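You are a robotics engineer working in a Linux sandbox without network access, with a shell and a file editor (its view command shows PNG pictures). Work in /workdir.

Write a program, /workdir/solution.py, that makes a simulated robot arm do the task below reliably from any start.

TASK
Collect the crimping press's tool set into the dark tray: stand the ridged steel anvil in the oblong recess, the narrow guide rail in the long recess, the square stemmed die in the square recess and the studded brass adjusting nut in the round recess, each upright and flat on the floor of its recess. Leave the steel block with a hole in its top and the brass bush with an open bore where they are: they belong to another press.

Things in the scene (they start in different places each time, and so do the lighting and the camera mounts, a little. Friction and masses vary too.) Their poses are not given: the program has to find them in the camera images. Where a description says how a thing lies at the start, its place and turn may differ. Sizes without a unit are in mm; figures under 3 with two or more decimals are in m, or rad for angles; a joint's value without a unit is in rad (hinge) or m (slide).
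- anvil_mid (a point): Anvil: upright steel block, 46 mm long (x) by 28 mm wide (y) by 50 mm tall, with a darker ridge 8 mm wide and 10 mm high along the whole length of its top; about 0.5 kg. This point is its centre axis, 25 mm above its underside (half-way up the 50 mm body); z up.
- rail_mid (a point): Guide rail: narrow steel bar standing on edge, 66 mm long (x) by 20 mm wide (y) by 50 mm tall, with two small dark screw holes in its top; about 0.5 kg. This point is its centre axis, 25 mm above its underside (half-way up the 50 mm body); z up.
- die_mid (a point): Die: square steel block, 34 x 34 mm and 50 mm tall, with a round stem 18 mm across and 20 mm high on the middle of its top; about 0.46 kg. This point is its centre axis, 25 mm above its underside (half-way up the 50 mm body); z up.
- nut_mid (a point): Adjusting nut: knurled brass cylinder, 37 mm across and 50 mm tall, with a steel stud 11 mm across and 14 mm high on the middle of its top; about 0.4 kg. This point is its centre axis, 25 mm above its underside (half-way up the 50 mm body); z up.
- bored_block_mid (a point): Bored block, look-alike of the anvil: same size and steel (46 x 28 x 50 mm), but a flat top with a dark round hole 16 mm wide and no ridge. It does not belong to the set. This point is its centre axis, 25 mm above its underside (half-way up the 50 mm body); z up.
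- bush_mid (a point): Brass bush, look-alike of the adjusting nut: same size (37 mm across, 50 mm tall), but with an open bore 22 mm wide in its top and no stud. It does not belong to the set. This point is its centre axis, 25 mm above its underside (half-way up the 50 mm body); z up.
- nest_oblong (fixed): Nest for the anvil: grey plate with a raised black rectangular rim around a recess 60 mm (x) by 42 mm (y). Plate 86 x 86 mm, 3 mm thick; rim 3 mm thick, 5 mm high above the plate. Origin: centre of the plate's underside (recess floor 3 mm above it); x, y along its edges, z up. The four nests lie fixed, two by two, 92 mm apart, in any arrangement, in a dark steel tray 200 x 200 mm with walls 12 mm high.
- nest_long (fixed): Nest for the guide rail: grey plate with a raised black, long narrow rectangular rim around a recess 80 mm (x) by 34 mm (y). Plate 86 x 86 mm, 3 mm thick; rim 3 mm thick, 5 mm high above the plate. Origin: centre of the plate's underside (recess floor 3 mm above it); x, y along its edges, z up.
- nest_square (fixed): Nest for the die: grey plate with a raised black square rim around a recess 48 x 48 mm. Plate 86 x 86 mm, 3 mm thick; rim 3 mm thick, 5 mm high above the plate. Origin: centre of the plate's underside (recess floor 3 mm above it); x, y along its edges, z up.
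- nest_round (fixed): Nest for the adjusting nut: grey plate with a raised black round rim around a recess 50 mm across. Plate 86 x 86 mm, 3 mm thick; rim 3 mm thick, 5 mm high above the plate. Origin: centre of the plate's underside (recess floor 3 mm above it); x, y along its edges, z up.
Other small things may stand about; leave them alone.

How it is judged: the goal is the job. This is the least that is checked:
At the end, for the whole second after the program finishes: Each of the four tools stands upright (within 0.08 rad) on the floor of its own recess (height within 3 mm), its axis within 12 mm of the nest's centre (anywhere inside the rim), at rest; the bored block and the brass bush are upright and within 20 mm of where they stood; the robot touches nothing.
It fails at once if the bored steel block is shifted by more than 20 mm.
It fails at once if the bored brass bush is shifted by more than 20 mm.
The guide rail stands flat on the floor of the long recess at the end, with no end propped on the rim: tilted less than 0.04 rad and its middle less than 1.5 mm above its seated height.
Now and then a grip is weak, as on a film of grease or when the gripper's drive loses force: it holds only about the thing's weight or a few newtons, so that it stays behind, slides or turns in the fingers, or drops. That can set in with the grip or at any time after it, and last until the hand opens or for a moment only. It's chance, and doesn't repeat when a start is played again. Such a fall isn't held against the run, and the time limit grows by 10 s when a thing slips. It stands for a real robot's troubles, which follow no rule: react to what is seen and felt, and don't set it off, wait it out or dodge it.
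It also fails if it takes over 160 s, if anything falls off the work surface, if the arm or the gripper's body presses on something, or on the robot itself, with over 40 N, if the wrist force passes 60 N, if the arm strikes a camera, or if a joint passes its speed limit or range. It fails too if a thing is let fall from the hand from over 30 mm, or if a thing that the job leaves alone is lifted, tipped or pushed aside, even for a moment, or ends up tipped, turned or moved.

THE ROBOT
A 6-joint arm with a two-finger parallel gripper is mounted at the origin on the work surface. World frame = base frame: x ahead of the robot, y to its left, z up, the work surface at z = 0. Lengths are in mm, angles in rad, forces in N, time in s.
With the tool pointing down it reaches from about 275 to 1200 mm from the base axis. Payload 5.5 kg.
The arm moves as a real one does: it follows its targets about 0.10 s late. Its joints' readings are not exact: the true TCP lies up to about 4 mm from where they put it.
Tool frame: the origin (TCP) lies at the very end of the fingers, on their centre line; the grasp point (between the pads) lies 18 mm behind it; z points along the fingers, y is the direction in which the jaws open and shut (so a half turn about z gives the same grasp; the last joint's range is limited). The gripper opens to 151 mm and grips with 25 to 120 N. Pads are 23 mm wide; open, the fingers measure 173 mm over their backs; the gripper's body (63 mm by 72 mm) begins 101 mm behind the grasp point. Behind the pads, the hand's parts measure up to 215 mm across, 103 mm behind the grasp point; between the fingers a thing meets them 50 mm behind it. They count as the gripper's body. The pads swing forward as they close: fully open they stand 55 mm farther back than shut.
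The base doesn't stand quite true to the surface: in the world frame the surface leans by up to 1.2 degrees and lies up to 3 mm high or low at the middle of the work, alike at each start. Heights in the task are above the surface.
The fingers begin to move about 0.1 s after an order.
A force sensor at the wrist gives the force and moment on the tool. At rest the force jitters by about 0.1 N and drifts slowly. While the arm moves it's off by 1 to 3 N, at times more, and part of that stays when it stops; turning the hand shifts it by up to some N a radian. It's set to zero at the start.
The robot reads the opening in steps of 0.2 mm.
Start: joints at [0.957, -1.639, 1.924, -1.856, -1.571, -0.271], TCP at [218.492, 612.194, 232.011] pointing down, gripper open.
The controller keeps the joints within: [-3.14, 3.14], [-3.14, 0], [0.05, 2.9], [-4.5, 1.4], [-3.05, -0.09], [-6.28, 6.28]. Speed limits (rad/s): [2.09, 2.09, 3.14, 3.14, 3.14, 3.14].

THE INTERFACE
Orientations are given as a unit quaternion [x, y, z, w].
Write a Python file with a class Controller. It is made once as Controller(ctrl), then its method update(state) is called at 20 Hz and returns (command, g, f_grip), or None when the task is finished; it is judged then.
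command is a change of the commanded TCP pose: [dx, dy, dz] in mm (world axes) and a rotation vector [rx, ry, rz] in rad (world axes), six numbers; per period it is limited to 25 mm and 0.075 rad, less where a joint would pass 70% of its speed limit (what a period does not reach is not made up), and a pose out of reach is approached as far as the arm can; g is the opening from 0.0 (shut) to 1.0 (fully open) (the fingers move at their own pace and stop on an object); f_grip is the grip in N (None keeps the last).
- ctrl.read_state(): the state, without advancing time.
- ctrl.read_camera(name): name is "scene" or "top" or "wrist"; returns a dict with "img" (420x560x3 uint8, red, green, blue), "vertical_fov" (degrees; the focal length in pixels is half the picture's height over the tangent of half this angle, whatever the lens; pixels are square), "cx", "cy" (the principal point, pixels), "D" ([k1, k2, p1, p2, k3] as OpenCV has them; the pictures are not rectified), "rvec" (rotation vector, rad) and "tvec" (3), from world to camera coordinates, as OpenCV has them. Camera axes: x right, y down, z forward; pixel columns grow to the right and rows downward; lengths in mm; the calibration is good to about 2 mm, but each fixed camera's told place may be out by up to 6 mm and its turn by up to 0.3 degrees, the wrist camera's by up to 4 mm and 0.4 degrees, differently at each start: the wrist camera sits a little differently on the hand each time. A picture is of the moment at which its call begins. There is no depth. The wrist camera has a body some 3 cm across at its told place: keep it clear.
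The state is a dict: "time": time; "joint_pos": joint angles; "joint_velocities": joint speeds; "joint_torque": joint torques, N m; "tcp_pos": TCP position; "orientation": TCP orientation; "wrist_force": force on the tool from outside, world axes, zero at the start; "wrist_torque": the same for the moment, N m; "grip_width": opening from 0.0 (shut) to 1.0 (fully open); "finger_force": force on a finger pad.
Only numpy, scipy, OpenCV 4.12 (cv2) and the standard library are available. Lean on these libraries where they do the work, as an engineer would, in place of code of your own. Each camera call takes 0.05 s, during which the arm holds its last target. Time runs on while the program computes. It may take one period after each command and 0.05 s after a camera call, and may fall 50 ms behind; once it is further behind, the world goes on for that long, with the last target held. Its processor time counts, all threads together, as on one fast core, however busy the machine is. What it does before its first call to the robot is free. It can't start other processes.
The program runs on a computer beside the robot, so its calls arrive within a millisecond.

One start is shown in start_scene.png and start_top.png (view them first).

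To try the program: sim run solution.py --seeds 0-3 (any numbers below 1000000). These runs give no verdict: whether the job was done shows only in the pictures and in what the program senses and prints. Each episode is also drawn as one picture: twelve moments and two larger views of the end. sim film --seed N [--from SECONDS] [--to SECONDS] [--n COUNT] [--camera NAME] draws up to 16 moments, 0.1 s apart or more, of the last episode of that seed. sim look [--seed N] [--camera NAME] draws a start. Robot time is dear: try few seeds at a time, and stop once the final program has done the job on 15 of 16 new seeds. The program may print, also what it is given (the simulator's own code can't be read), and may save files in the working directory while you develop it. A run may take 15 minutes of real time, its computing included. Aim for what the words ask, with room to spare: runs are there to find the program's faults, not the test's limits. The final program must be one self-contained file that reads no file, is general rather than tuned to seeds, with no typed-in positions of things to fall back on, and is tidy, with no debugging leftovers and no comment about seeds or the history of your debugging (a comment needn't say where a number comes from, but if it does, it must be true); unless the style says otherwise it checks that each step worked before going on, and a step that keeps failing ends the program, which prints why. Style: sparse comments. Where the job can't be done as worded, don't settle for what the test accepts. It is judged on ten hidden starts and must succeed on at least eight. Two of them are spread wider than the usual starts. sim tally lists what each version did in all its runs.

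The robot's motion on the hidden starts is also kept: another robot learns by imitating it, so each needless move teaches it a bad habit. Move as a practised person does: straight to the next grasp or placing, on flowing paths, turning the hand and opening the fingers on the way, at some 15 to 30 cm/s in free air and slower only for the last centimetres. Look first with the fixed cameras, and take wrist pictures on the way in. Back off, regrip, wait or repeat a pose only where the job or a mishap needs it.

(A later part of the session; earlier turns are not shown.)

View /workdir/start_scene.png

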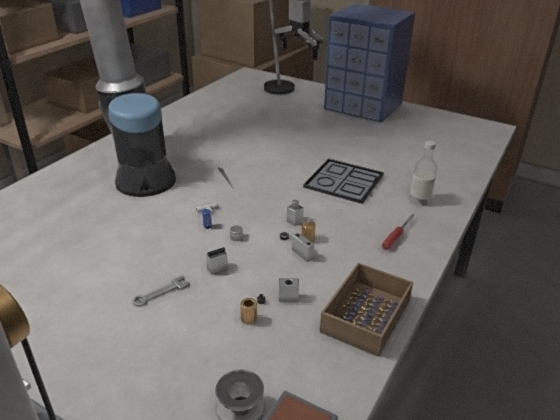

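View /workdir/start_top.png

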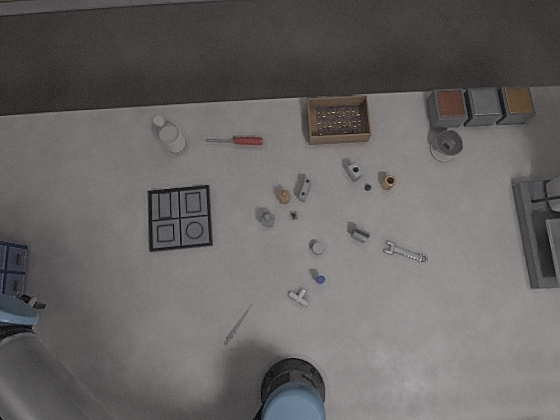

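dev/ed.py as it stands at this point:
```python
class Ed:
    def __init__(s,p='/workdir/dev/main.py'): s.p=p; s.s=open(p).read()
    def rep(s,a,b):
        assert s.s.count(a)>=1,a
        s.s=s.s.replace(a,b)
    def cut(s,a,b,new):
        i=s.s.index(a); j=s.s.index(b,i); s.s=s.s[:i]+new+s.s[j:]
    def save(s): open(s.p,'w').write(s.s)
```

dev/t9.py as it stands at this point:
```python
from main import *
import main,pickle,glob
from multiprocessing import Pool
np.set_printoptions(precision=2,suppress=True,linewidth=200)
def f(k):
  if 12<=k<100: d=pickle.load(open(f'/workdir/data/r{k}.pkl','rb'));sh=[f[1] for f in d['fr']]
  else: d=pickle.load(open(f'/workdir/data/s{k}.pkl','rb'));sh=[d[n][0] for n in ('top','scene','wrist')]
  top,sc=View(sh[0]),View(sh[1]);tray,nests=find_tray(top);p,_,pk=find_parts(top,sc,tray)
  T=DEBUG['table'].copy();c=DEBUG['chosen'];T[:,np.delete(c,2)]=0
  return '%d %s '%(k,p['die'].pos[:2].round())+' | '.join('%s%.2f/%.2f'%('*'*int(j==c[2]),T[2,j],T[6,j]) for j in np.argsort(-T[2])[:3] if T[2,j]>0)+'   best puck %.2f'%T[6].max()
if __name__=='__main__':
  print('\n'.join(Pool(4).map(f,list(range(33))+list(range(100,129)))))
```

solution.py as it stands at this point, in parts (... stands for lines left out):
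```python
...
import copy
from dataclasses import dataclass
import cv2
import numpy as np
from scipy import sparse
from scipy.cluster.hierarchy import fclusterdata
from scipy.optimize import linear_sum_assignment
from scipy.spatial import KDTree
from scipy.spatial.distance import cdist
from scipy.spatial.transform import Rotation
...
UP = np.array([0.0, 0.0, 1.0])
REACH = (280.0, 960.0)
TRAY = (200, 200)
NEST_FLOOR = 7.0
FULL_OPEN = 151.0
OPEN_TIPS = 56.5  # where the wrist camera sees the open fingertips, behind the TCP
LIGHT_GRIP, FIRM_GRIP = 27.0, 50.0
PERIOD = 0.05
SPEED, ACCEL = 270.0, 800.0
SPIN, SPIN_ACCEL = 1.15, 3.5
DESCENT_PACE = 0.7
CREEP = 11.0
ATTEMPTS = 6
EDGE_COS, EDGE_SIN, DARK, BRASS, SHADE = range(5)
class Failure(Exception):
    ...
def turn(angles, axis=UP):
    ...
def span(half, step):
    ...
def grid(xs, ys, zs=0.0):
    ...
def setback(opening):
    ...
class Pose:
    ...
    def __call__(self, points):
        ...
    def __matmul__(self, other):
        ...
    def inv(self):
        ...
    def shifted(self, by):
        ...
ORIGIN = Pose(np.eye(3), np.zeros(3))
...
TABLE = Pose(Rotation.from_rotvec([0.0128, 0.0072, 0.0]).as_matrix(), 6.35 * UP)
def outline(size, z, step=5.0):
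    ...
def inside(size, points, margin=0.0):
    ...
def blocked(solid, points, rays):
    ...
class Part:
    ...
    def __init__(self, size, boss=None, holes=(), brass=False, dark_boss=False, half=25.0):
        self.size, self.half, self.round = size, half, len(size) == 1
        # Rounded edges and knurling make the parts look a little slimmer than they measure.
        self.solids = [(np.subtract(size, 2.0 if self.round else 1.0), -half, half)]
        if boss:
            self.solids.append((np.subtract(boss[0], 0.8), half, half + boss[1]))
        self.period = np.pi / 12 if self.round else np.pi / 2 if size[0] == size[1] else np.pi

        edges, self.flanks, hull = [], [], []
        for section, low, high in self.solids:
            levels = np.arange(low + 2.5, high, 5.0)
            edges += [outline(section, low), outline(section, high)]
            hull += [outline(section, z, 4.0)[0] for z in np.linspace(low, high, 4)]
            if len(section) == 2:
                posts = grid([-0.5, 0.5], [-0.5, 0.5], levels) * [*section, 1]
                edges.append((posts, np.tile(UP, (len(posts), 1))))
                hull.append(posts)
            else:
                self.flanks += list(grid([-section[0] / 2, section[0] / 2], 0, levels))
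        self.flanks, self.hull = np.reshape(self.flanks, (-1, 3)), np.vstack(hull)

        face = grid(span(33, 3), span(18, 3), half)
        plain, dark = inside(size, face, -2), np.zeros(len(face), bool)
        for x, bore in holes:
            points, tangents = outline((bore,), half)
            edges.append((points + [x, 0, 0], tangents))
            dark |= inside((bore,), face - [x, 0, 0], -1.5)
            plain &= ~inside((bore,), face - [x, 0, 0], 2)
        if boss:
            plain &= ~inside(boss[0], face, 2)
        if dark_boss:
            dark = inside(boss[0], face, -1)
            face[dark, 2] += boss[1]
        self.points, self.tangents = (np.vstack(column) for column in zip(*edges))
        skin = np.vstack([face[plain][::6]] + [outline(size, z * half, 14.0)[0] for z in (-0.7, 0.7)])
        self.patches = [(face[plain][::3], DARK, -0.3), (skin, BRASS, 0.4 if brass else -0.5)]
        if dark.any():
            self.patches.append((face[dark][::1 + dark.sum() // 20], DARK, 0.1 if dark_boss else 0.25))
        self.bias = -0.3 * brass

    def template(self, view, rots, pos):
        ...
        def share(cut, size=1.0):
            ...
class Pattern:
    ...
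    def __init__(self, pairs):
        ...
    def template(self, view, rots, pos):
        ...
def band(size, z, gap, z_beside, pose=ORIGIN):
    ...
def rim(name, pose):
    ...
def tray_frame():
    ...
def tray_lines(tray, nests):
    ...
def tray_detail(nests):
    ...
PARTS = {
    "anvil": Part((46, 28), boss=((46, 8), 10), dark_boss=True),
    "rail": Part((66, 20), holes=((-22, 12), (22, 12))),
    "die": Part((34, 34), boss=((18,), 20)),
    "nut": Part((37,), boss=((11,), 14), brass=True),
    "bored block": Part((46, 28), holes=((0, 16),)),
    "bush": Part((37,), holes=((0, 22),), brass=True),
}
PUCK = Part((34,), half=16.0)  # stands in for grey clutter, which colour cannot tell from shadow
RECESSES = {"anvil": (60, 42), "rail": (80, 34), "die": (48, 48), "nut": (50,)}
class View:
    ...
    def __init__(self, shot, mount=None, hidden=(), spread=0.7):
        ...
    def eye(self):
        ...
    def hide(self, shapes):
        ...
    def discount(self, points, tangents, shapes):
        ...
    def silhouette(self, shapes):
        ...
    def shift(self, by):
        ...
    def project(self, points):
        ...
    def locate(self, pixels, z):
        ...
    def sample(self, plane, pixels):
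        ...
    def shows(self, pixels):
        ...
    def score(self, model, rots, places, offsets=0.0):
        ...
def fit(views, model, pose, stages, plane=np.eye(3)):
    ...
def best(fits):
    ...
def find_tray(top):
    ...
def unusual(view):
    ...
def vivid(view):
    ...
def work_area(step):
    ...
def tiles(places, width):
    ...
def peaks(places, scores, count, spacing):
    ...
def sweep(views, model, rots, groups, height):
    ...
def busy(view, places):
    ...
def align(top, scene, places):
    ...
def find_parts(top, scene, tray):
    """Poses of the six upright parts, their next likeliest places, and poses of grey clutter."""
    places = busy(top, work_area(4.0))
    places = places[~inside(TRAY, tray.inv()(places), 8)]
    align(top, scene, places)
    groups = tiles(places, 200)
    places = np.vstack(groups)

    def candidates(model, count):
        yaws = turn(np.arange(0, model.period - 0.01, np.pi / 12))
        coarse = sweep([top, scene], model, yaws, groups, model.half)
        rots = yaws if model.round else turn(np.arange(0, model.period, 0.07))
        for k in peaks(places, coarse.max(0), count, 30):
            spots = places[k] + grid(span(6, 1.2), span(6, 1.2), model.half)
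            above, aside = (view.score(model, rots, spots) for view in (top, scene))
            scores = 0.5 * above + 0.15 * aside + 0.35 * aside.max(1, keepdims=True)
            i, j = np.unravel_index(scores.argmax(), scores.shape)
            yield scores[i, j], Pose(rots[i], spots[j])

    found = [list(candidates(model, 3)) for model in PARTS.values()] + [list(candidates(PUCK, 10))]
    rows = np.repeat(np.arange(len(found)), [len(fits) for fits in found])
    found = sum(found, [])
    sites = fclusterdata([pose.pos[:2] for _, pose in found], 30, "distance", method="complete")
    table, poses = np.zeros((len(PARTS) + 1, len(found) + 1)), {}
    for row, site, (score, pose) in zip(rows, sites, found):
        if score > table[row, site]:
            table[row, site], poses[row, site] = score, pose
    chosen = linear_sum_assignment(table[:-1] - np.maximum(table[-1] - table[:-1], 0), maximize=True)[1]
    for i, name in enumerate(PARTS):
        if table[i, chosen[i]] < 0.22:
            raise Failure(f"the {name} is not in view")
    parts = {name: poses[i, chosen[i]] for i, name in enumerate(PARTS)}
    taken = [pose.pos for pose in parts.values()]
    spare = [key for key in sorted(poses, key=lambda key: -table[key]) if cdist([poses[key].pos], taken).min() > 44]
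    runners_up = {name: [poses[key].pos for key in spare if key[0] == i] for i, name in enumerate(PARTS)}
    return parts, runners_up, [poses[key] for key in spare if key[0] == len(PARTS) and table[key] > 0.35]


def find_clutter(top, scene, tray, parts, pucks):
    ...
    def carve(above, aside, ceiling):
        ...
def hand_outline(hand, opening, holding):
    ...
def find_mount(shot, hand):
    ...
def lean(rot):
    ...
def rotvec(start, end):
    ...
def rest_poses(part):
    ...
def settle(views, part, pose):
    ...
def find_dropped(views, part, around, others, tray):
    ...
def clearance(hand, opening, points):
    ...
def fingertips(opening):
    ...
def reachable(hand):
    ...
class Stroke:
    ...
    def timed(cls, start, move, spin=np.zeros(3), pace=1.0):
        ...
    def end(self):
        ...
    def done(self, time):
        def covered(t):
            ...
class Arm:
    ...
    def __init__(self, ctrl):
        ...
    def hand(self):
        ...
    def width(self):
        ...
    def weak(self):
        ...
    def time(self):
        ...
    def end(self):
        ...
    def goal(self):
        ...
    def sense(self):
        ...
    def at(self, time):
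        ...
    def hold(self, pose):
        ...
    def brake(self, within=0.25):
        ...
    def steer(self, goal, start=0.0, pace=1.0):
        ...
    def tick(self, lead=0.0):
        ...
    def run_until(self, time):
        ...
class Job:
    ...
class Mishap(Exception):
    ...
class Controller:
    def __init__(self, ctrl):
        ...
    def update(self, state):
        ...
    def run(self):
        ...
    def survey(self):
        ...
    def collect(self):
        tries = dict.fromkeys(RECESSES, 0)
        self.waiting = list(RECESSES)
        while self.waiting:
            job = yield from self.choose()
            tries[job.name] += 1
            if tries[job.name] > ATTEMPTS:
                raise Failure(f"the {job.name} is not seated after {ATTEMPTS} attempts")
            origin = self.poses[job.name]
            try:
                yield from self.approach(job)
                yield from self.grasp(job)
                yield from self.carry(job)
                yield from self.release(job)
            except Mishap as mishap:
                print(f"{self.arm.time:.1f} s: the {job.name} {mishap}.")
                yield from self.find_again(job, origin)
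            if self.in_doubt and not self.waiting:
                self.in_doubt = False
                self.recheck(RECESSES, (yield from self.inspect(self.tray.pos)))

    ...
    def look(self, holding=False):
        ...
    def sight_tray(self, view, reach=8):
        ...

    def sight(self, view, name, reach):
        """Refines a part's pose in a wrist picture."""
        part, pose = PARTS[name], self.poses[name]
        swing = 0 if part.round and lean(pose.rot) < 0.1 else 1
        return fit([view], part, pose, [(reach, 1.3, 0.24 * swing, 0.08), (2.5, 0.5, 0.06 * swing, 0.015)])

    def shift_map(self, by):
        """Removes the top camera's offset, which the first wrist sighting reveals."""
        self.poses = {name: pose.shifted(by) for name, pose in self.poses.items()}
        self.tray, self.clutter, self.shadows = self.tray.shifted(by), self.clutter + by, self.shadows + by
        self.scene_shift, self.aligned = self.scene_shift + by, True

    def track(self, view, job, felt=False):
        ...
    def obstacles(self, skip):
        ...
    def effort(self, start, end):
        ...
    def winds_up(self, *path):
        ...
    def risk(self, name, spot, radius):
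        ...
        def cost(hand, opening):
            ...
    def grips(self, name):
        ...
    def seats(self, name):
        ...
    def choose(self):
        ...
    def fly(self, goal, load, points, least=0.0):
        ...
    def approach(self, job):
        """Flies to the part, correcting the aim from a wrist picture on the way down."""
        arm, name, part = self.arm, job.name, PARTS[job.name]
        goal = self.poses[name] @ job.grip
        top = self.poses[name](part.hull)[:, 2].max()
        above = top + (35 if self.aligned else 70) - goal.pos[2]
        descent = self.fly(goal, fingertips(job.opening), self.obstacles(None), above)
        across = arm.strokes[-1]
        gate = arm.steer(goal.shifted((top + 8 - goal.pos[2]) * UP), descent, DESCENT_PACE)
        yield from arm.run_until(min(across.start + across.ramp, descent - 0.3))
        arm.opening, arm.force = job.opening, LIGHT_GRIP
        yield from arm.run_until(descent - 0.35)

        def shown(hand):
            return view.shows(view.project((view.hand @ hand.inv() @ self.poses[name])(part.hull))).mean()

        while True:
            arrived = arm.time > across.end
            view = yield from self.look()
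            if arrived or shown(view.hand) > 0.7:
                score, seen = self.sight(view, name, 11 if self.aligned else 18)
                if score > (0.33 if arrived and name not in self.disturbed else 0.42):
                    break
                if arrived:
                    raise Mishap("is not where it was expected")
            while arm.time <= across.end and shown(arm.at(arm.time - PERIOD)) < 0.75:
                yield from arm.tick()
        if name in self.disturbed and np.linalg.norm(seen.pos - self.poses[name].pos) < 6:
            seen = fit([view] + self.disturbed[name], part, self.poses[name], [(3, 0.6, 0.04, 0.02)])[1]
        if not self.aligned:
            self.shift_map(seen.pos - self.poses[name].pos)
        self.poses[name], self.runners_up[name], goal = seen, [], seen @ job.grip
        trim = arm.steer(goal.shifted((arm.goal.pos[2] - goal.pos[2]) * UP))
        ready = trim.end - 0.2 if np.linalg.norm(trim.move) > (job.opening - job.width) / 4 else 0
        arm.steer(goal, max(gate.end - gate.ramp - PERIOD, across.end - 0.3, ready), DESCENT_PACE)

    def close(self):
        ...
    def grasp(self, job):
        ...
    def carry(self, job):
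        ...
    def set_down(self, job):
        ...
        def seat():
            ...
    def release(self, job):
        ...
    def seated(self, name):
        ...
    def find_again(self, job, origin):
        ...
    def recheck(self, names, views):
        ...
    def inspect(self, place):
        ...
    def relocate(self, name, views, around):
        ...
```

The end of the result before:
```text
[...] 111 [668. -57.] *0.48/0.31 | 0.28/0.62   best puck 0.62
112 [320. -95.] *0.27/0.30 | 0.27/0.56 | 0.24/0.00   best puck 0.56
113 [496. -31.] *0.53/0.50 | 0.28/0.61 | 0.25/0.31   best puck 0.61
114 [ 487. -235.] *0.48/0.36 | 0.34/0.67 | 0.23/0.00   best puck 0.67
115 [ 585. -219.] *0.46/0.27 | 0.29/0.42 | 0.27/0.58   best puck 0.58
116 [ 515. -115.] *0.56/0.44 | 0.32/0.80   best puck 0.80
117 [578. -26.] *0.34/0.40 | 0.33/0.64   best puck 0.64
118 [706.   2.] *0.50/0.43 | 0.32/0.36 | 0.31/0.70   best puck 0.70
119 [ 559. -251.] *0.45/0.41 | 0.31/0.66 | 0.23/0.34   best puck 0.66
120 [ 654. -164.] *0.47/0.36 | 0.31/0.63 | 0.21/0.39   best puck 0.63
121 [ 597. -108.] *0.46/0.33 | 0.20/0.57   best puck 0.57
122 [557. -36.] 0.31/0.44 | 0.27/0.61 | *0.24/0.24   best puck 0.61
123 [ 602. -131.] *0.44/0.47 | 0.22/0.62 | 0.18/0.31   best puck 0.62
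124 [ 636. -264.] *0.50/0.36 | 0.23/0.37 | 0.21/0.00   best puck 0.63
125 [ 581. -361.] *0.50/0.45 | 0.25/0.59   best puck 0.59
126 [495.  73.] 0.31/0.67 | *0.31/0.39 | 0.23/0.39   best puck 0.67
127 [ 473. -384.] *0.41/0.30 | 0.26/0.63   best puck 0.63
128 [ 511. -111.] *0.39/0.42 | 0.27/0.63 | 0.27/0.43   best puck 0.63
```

```bash
cd /workdir/dev; OPENBLAS_NUM_THREADS=1 python3 -c "
from main import *
import pickle
np.set_printoptions(precision=2,suppress=True)
I=[]
for k,xy in ((112,None),(117,(578,-26)),(122,(557,-36)),(126,(495,73)),(28,(654,-160)),(128,(511,-111))):
  if k<100: d=pickle.load(open(f'/workdir/data/r{k}.pkl','rb'));sh=[f[1] for f in d['fr']]
  else: d=pickle.load(open(f'/workdir/data/s{k}.pkl','rb'));sh=[d[n][0] for n in ('top','scene','wrist')]
  top,sc=View(sh[0]),View(sh[1]);tray,nests=find_tray(top);find_parts(top,sc,tray)
  if k==112: xy=top.locate([(281+230)/1.9,(97+240)/1.9],50)[0,:2]
  if k==122: xy=top.locate([(340+230)/1.9,(129+240)/1.9],50)[0,:2]
  g=Pose(np.eye(3),np.r_[xy,25.]);r=[]
  for v,s_,R in ((top,sh[0],6),(sc,sh[1],16)):
    s,p=fit([v],PARTS['die'],g,[(R,1,.8,.05)]);print(k,round(s,2),p.pos,rotvec(np.eye(3),p.rot)[2].round(2));g=Pose(np.eye(3),p.pos)
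    u=v.project(p.pos).astype(int);r.append(cv2.resize(s_['img'][u[1]-20:u[1]+20,u[0]-20:u[0]+20,::-1],None,fx=7,fy=7,interpolation=2))
  I.append(np.vstack(r))
cv2.imwrite('/workdir/pics/w.png',np.hstack(I))"
```

View /workdir/pics/w.png

```text
112 0.24 [609.29  60.78  25.  ] 0.15
112 0.42 [618.93  66.78  25.  ] -0.75
117 0.21 [581. -29.  25.] -0.1
117 0.49 [574.46 -22.31  25.  ] 0.2
122 0.25 [557.91 -33.69  25.  ] -0.75
122 0.27 [555.57 -35.02  25.  ] -0.45
126 0.22 [489.5  67.5  25. ] 0.1
126 0.48 [496.83  72.1   25.  ] -0.8
28 0.21 [ 654. -160.   25.] 0.0
28 0.55 [ 656.11 -158.67   25.  ] -0.05
128 0.46 [ 508. -111.   25.] 0.55
128 0.42 [ 512.55 -113.36   25.  ] 0.65
```

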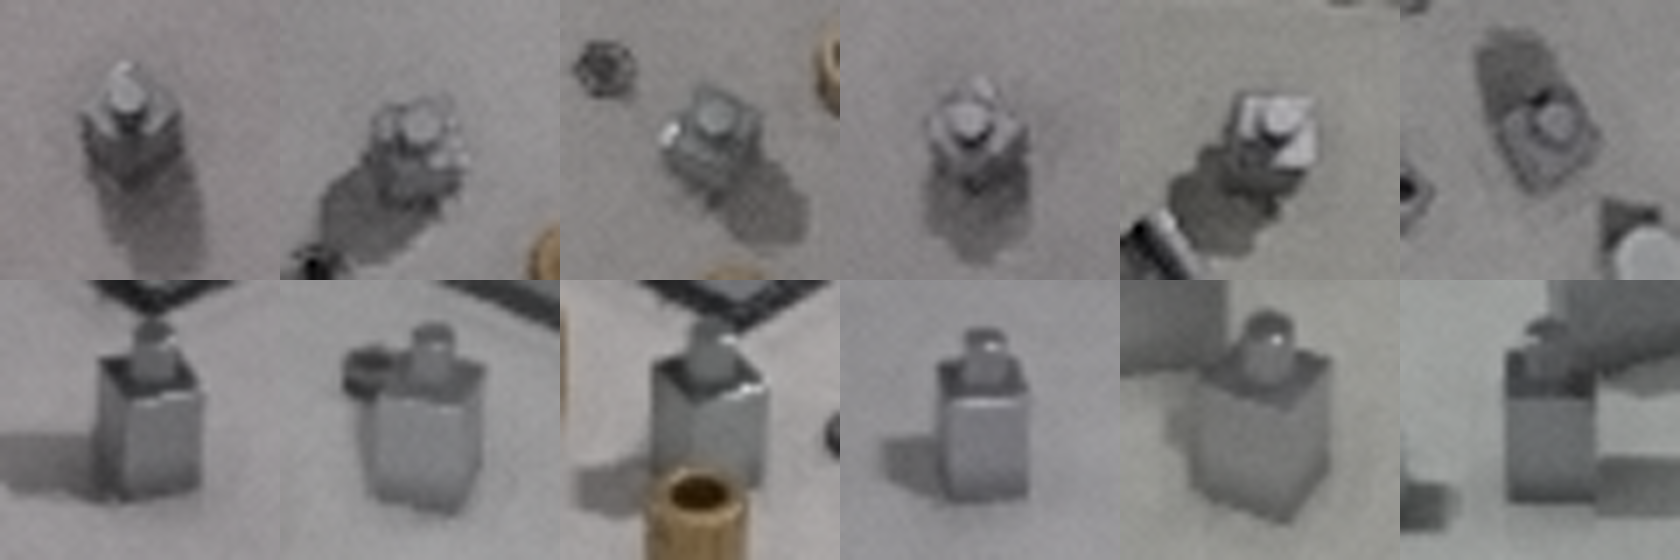

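```bash
cd /workdir; PYTHONPATH=dev python3 - <<'E'
from ed import Ed
e=Ed()
e.cut("        self.points, self.tangents =","        if dark.any()",'''        light, skin = face[plain][::3], np.vstack([outline(size, z * half, 14.0)[0] for z in (-0.7, 0.7)])
        if boss and not dark_boss:
            light = outline(np.divide(boss[0], 2), half + boss[1])[0]
            edges.append(outline(self.solids[1][0], half + boss[1], 3.0))
        self.points, self.tangents = (np.vstack(column) for column in zip(*edges))
        self.patches = [(light, DARK, -0.3)]
        if brass:
            self.patches.append((np.vstack([skin, face[plain][::6]]), BRASS, 0.4))
        else:
            self.patches += [(skin, TINT, -0.3), (light, TINT, -0.3)]
''')
e.rep("(-0.25 - self.warmth)","(-0.2 - self.warmth)")
e.rep("table[:-1] - np.maximum(table[-1] - table[:-1], 0)","table[:-1] - 0.7 * np.maximum(table[-1] - table[:-1] - 0.1, 0)")
e.rep("table[i, chosen[i]] < 0.22","table[i, chosen[i]] < 0.18")
e.cut("        swing = 0 if part.round and lean","\n    def shift_map",'''        swing = 0 if part.round and lean(pose.rot) < 0.1 else 0.8 if part.period == np.pi / 2 else 0.24
        return fit([view], part, pose, [(reach, 1.3, swing, 0.08), (2.5, 0.5, min(swing, 0.06), 0.015)])
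''')
e.rep("        trim = arm.steer(goal.shifted((arm.goal.pos[2] - goal.pos[2]) * UP))\n","        if np.linalg.norm(rotvec(arm.goal.rot, goal.rot)) > 0.3:\n            return False\n        trim = arm.steer(goal.shifted((arm.goal.pos[2] - goal.pos[2]) * UP))\n")
e.rep("across.end - 0.3, ready), DESCENT_PACE)\n","across.end - 0.3, ready), DESCENT_PACE)\n        return True\n")
e.rep("/ 4 else 0\n","/ 4 else trim.end - 0.4\n")
e.rep("correcting the aim from a wrist picture on the way down.","aiming by a wrist picture on the way; False if it needs a new plan.")
e.cut("                yield from self.approach(job)","            except Mishap",'''                if (yield from self.approach(job)):
                    yield from self.grasp(job)
                    yield from self.carry(job)
                    yield from self.release(job)
''')
e.save()
E
cd dev; OPENBLAS_NUM_THREADS=1 python3 t9.py | cut -c1-62 | paste - -
```

```text
0 [ 607. -226.] *0.53/0.36 | 0.27/0.75 | 0.25/0.28   best puck	1 [ 537. -397.] *0.59/0.37 | 0.29/0.67   best puck 0.67
2 [654. -25.] *0.45/0.32 | 0.26/0.57 | 0.20/0.00   best puck 0	3 [558.  22.] *0.45/0.32 | 0.27/0.66 | 0.18/0.27   best puck 0
4 [ 457. -208.] *0.50/0.45 | 0.29/0.62 | 0.23/0.31   best puck	5 [ 561. -185.] *0.63/0.52 | 0.27/0.00 | 0.25/0.00   best puck
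6 [ 534. -164.] *0.44/0.37 | 0.28/0.68   best puck 0.68	7 [466. -78.] *0.44/0.42 | 0.22/0.00 | 0.20/0.46   best puck 0
8 [ 557. -200.] *0.51/0.46 | 0.25/0.00 | 0.22/0.60   best puck	9 [ 647. -203.] *0.60/0.48 | 0.31/0.34 | 0.23/0.31   best puck
10 [ 589. -202.] *0.53/0.38 | 0.31/0.73 | 0.27/0.00   best puc	11 [ 516. -325.] *0.50/0.00 | 0.30/0.32 | 0.26/0.63   best puc
12 [ 521. -210.] *0.40/0.38 | 0.25/0.62 | 0.24/0.00   best puc	13 [ 569. -134.] *0.44/0.39 | 0.23/0.53 | 0.22/0.00   best puc
14 [ 440. -124.] *0.38/0.33 | 0.26/0.00 | 0.20/0.42   best puc	15 [ 396. -213.] *0.47/0.31 | 0.32/0.85 | 0.18/0.32   best puc
16 [ 629. -339.] *0.46/0.38 | 0.26/0.60 | 0.23/0.00   best puc	17 [ 520. -397.] *0.50/0.48 | 0.26/0.65   best puck 0.65
18 [585. -86.] *0.54/0.41 | 0.32/0.62 | 0.27/0.00   best puck 	19 [ 356. -233.] *0.44/0.27 | 0.24/0.55 | 0.22/0.28   best puc
20 [682. -67.] *0.50/0.38 | 0.27/0.45 | 0.23/0.00   best puck 	21 [ 665. -272.] *0.53/0.37 | 0.26/0.57   best puck 0.57
22 [ 624. -186.] *0.50/0.45 | 0.27/0.58 | 0.23/0.28   best puc	23 [671. -77.] *0.39/0.35 | 0.29/0.76 | 0.20/0.00   best puck 
24 [555.  81.] *0.43/0.37 | 0.28/0.51   best puck 0.51	25 [517. -18.] *0.39/0.30 | 0.30/0.80 | 0.19/0.00   best puck 
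26 [510. -62.] *0.58/0.52 | 0.22/0.55   best puck 0.55	27 [ 435. -302.] *0.51/0.36 | 0.23/0.59 | 0.23/0.50   best puc
28 [ 656. -160.] *0.39/0.00 | 0.29/0.77 | 0.19/0.24   best puc	29 [589. -74.] *0.46/0.44 | 0.23/0.39 | 0.20/0.00   best puck 
30 [416. -75.] *0.42/0.24 | 0.28/0.58 | 0.17/0.00   best puck 	31 [553. -83.] *0.39/0.00 | 0.28/0.32 | 0.25/0.60   best puck 
32 [ 431. -298.] *0.54/0.41 | 0.20/0.55 | 0.17/0.00   best puc	100 [ 483. -208.] *0.62/0.58 | 0.36/0.31 | 0.28/0.41   best pu
101 [ 427. -210.] *0.49/0.40 | 0.26/0.62 | 0.24/0.00   best pu	102 [ 486. -134.] *0.45/0.36 | 0.36/0.83 | 0.33/0.59   best pu
103 [ 587. -179.] *0.55/0.37 | 0.30/0.62 | 0.25/0.31   best pu	104 [ 412. -309.] *0.42/0.39 | 0.28/0.69 | 0.23/0.39   best pu
105 [ 706. -116.] *0.45/0.33 | 0.28/0.58 | 0.27/0.49   best pu	106 [685. -14.] *0.47/0.34 | 0.25/0.63   best puck 0.63
107 [ 662. -176.] *0.47/0.33 | 0.29/0.71   best puck 0.71	108 [ 408. -138.] *0.48/0.45 | 0.30/0.69 | 0.20/0.00   best pu
109 [549.  80.] *0.48/0.49 | 0.29/0.67 | 0.25/0.31   best puck	110 [550. -74.] *0.52/0.33 | 0.27/0.63 | 0.24/0.28   best puck
111 [668. -57.] *0.49/0.31 | 0.25/0.62 | 0.23/0.00   best puck	112 [621.  67.] *0.25/0.32 | 0.24/0.56   best puck 0.56
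113 [495. -31.] *0.48/0.50 | 0.26/0.61 | 0.26/0.35   best puck	114 [ 488. -236.] *0.45/0.36 | 0.29/0.67 | 0.20/0.00   best pu
115 [ 589. -221.] *0.46/0.27 | 0.24/0.58 | 0.22/0.28   best pu	116 [ 515. -115.] *0.58/0.44 | 0.28/0.80   best puck 0.80
117 [577. -26.] *0.34/0.40 | 0.27/0.64 | 0.18/0.00   best puck	118 [706.   2.] *0.51/0.43 | 0.28/0.70 | 0.23/0.00   best puck
119 [ 559. -251.] *0.46/0.41 | 0.27/0.66 | 0.26/0.32   best pu	120 [ 654. -164.] *0.48/0.36 | 0.28/0.63 | 0.24/0.38   best pu
121 [ 600. -108.] *0.43/0.33 | 0.22/0.31   best puck 0.57	122 [561. -37.] *0.27/0.33 | 0.26/0.37 | 0.26/0.41   best puck
123 [ 605. -136.] *0.43/0.44 | 0.23/0.00 | 0.19/0.63   best pu	124 [ 636. -264.] *0.51/0.36 | 0.23/0.25 | 0.23/0.63   best pu
125 [ 581. -361.] *0.51/0.45 | 0.24/0.00 | 0.23/0.59   best pu	126 [495.  73.] *0.32/0.39 | 0.28/0.67 | 0.24/0.00   best puck
127 [ 475. -386.] *0.40/0.30 | 0.24/0.63   best puck 0.63	128 [ 511. -111.] *0.42/0.42 | 0.28/0.43 | 0.25/0.63   best pu
```

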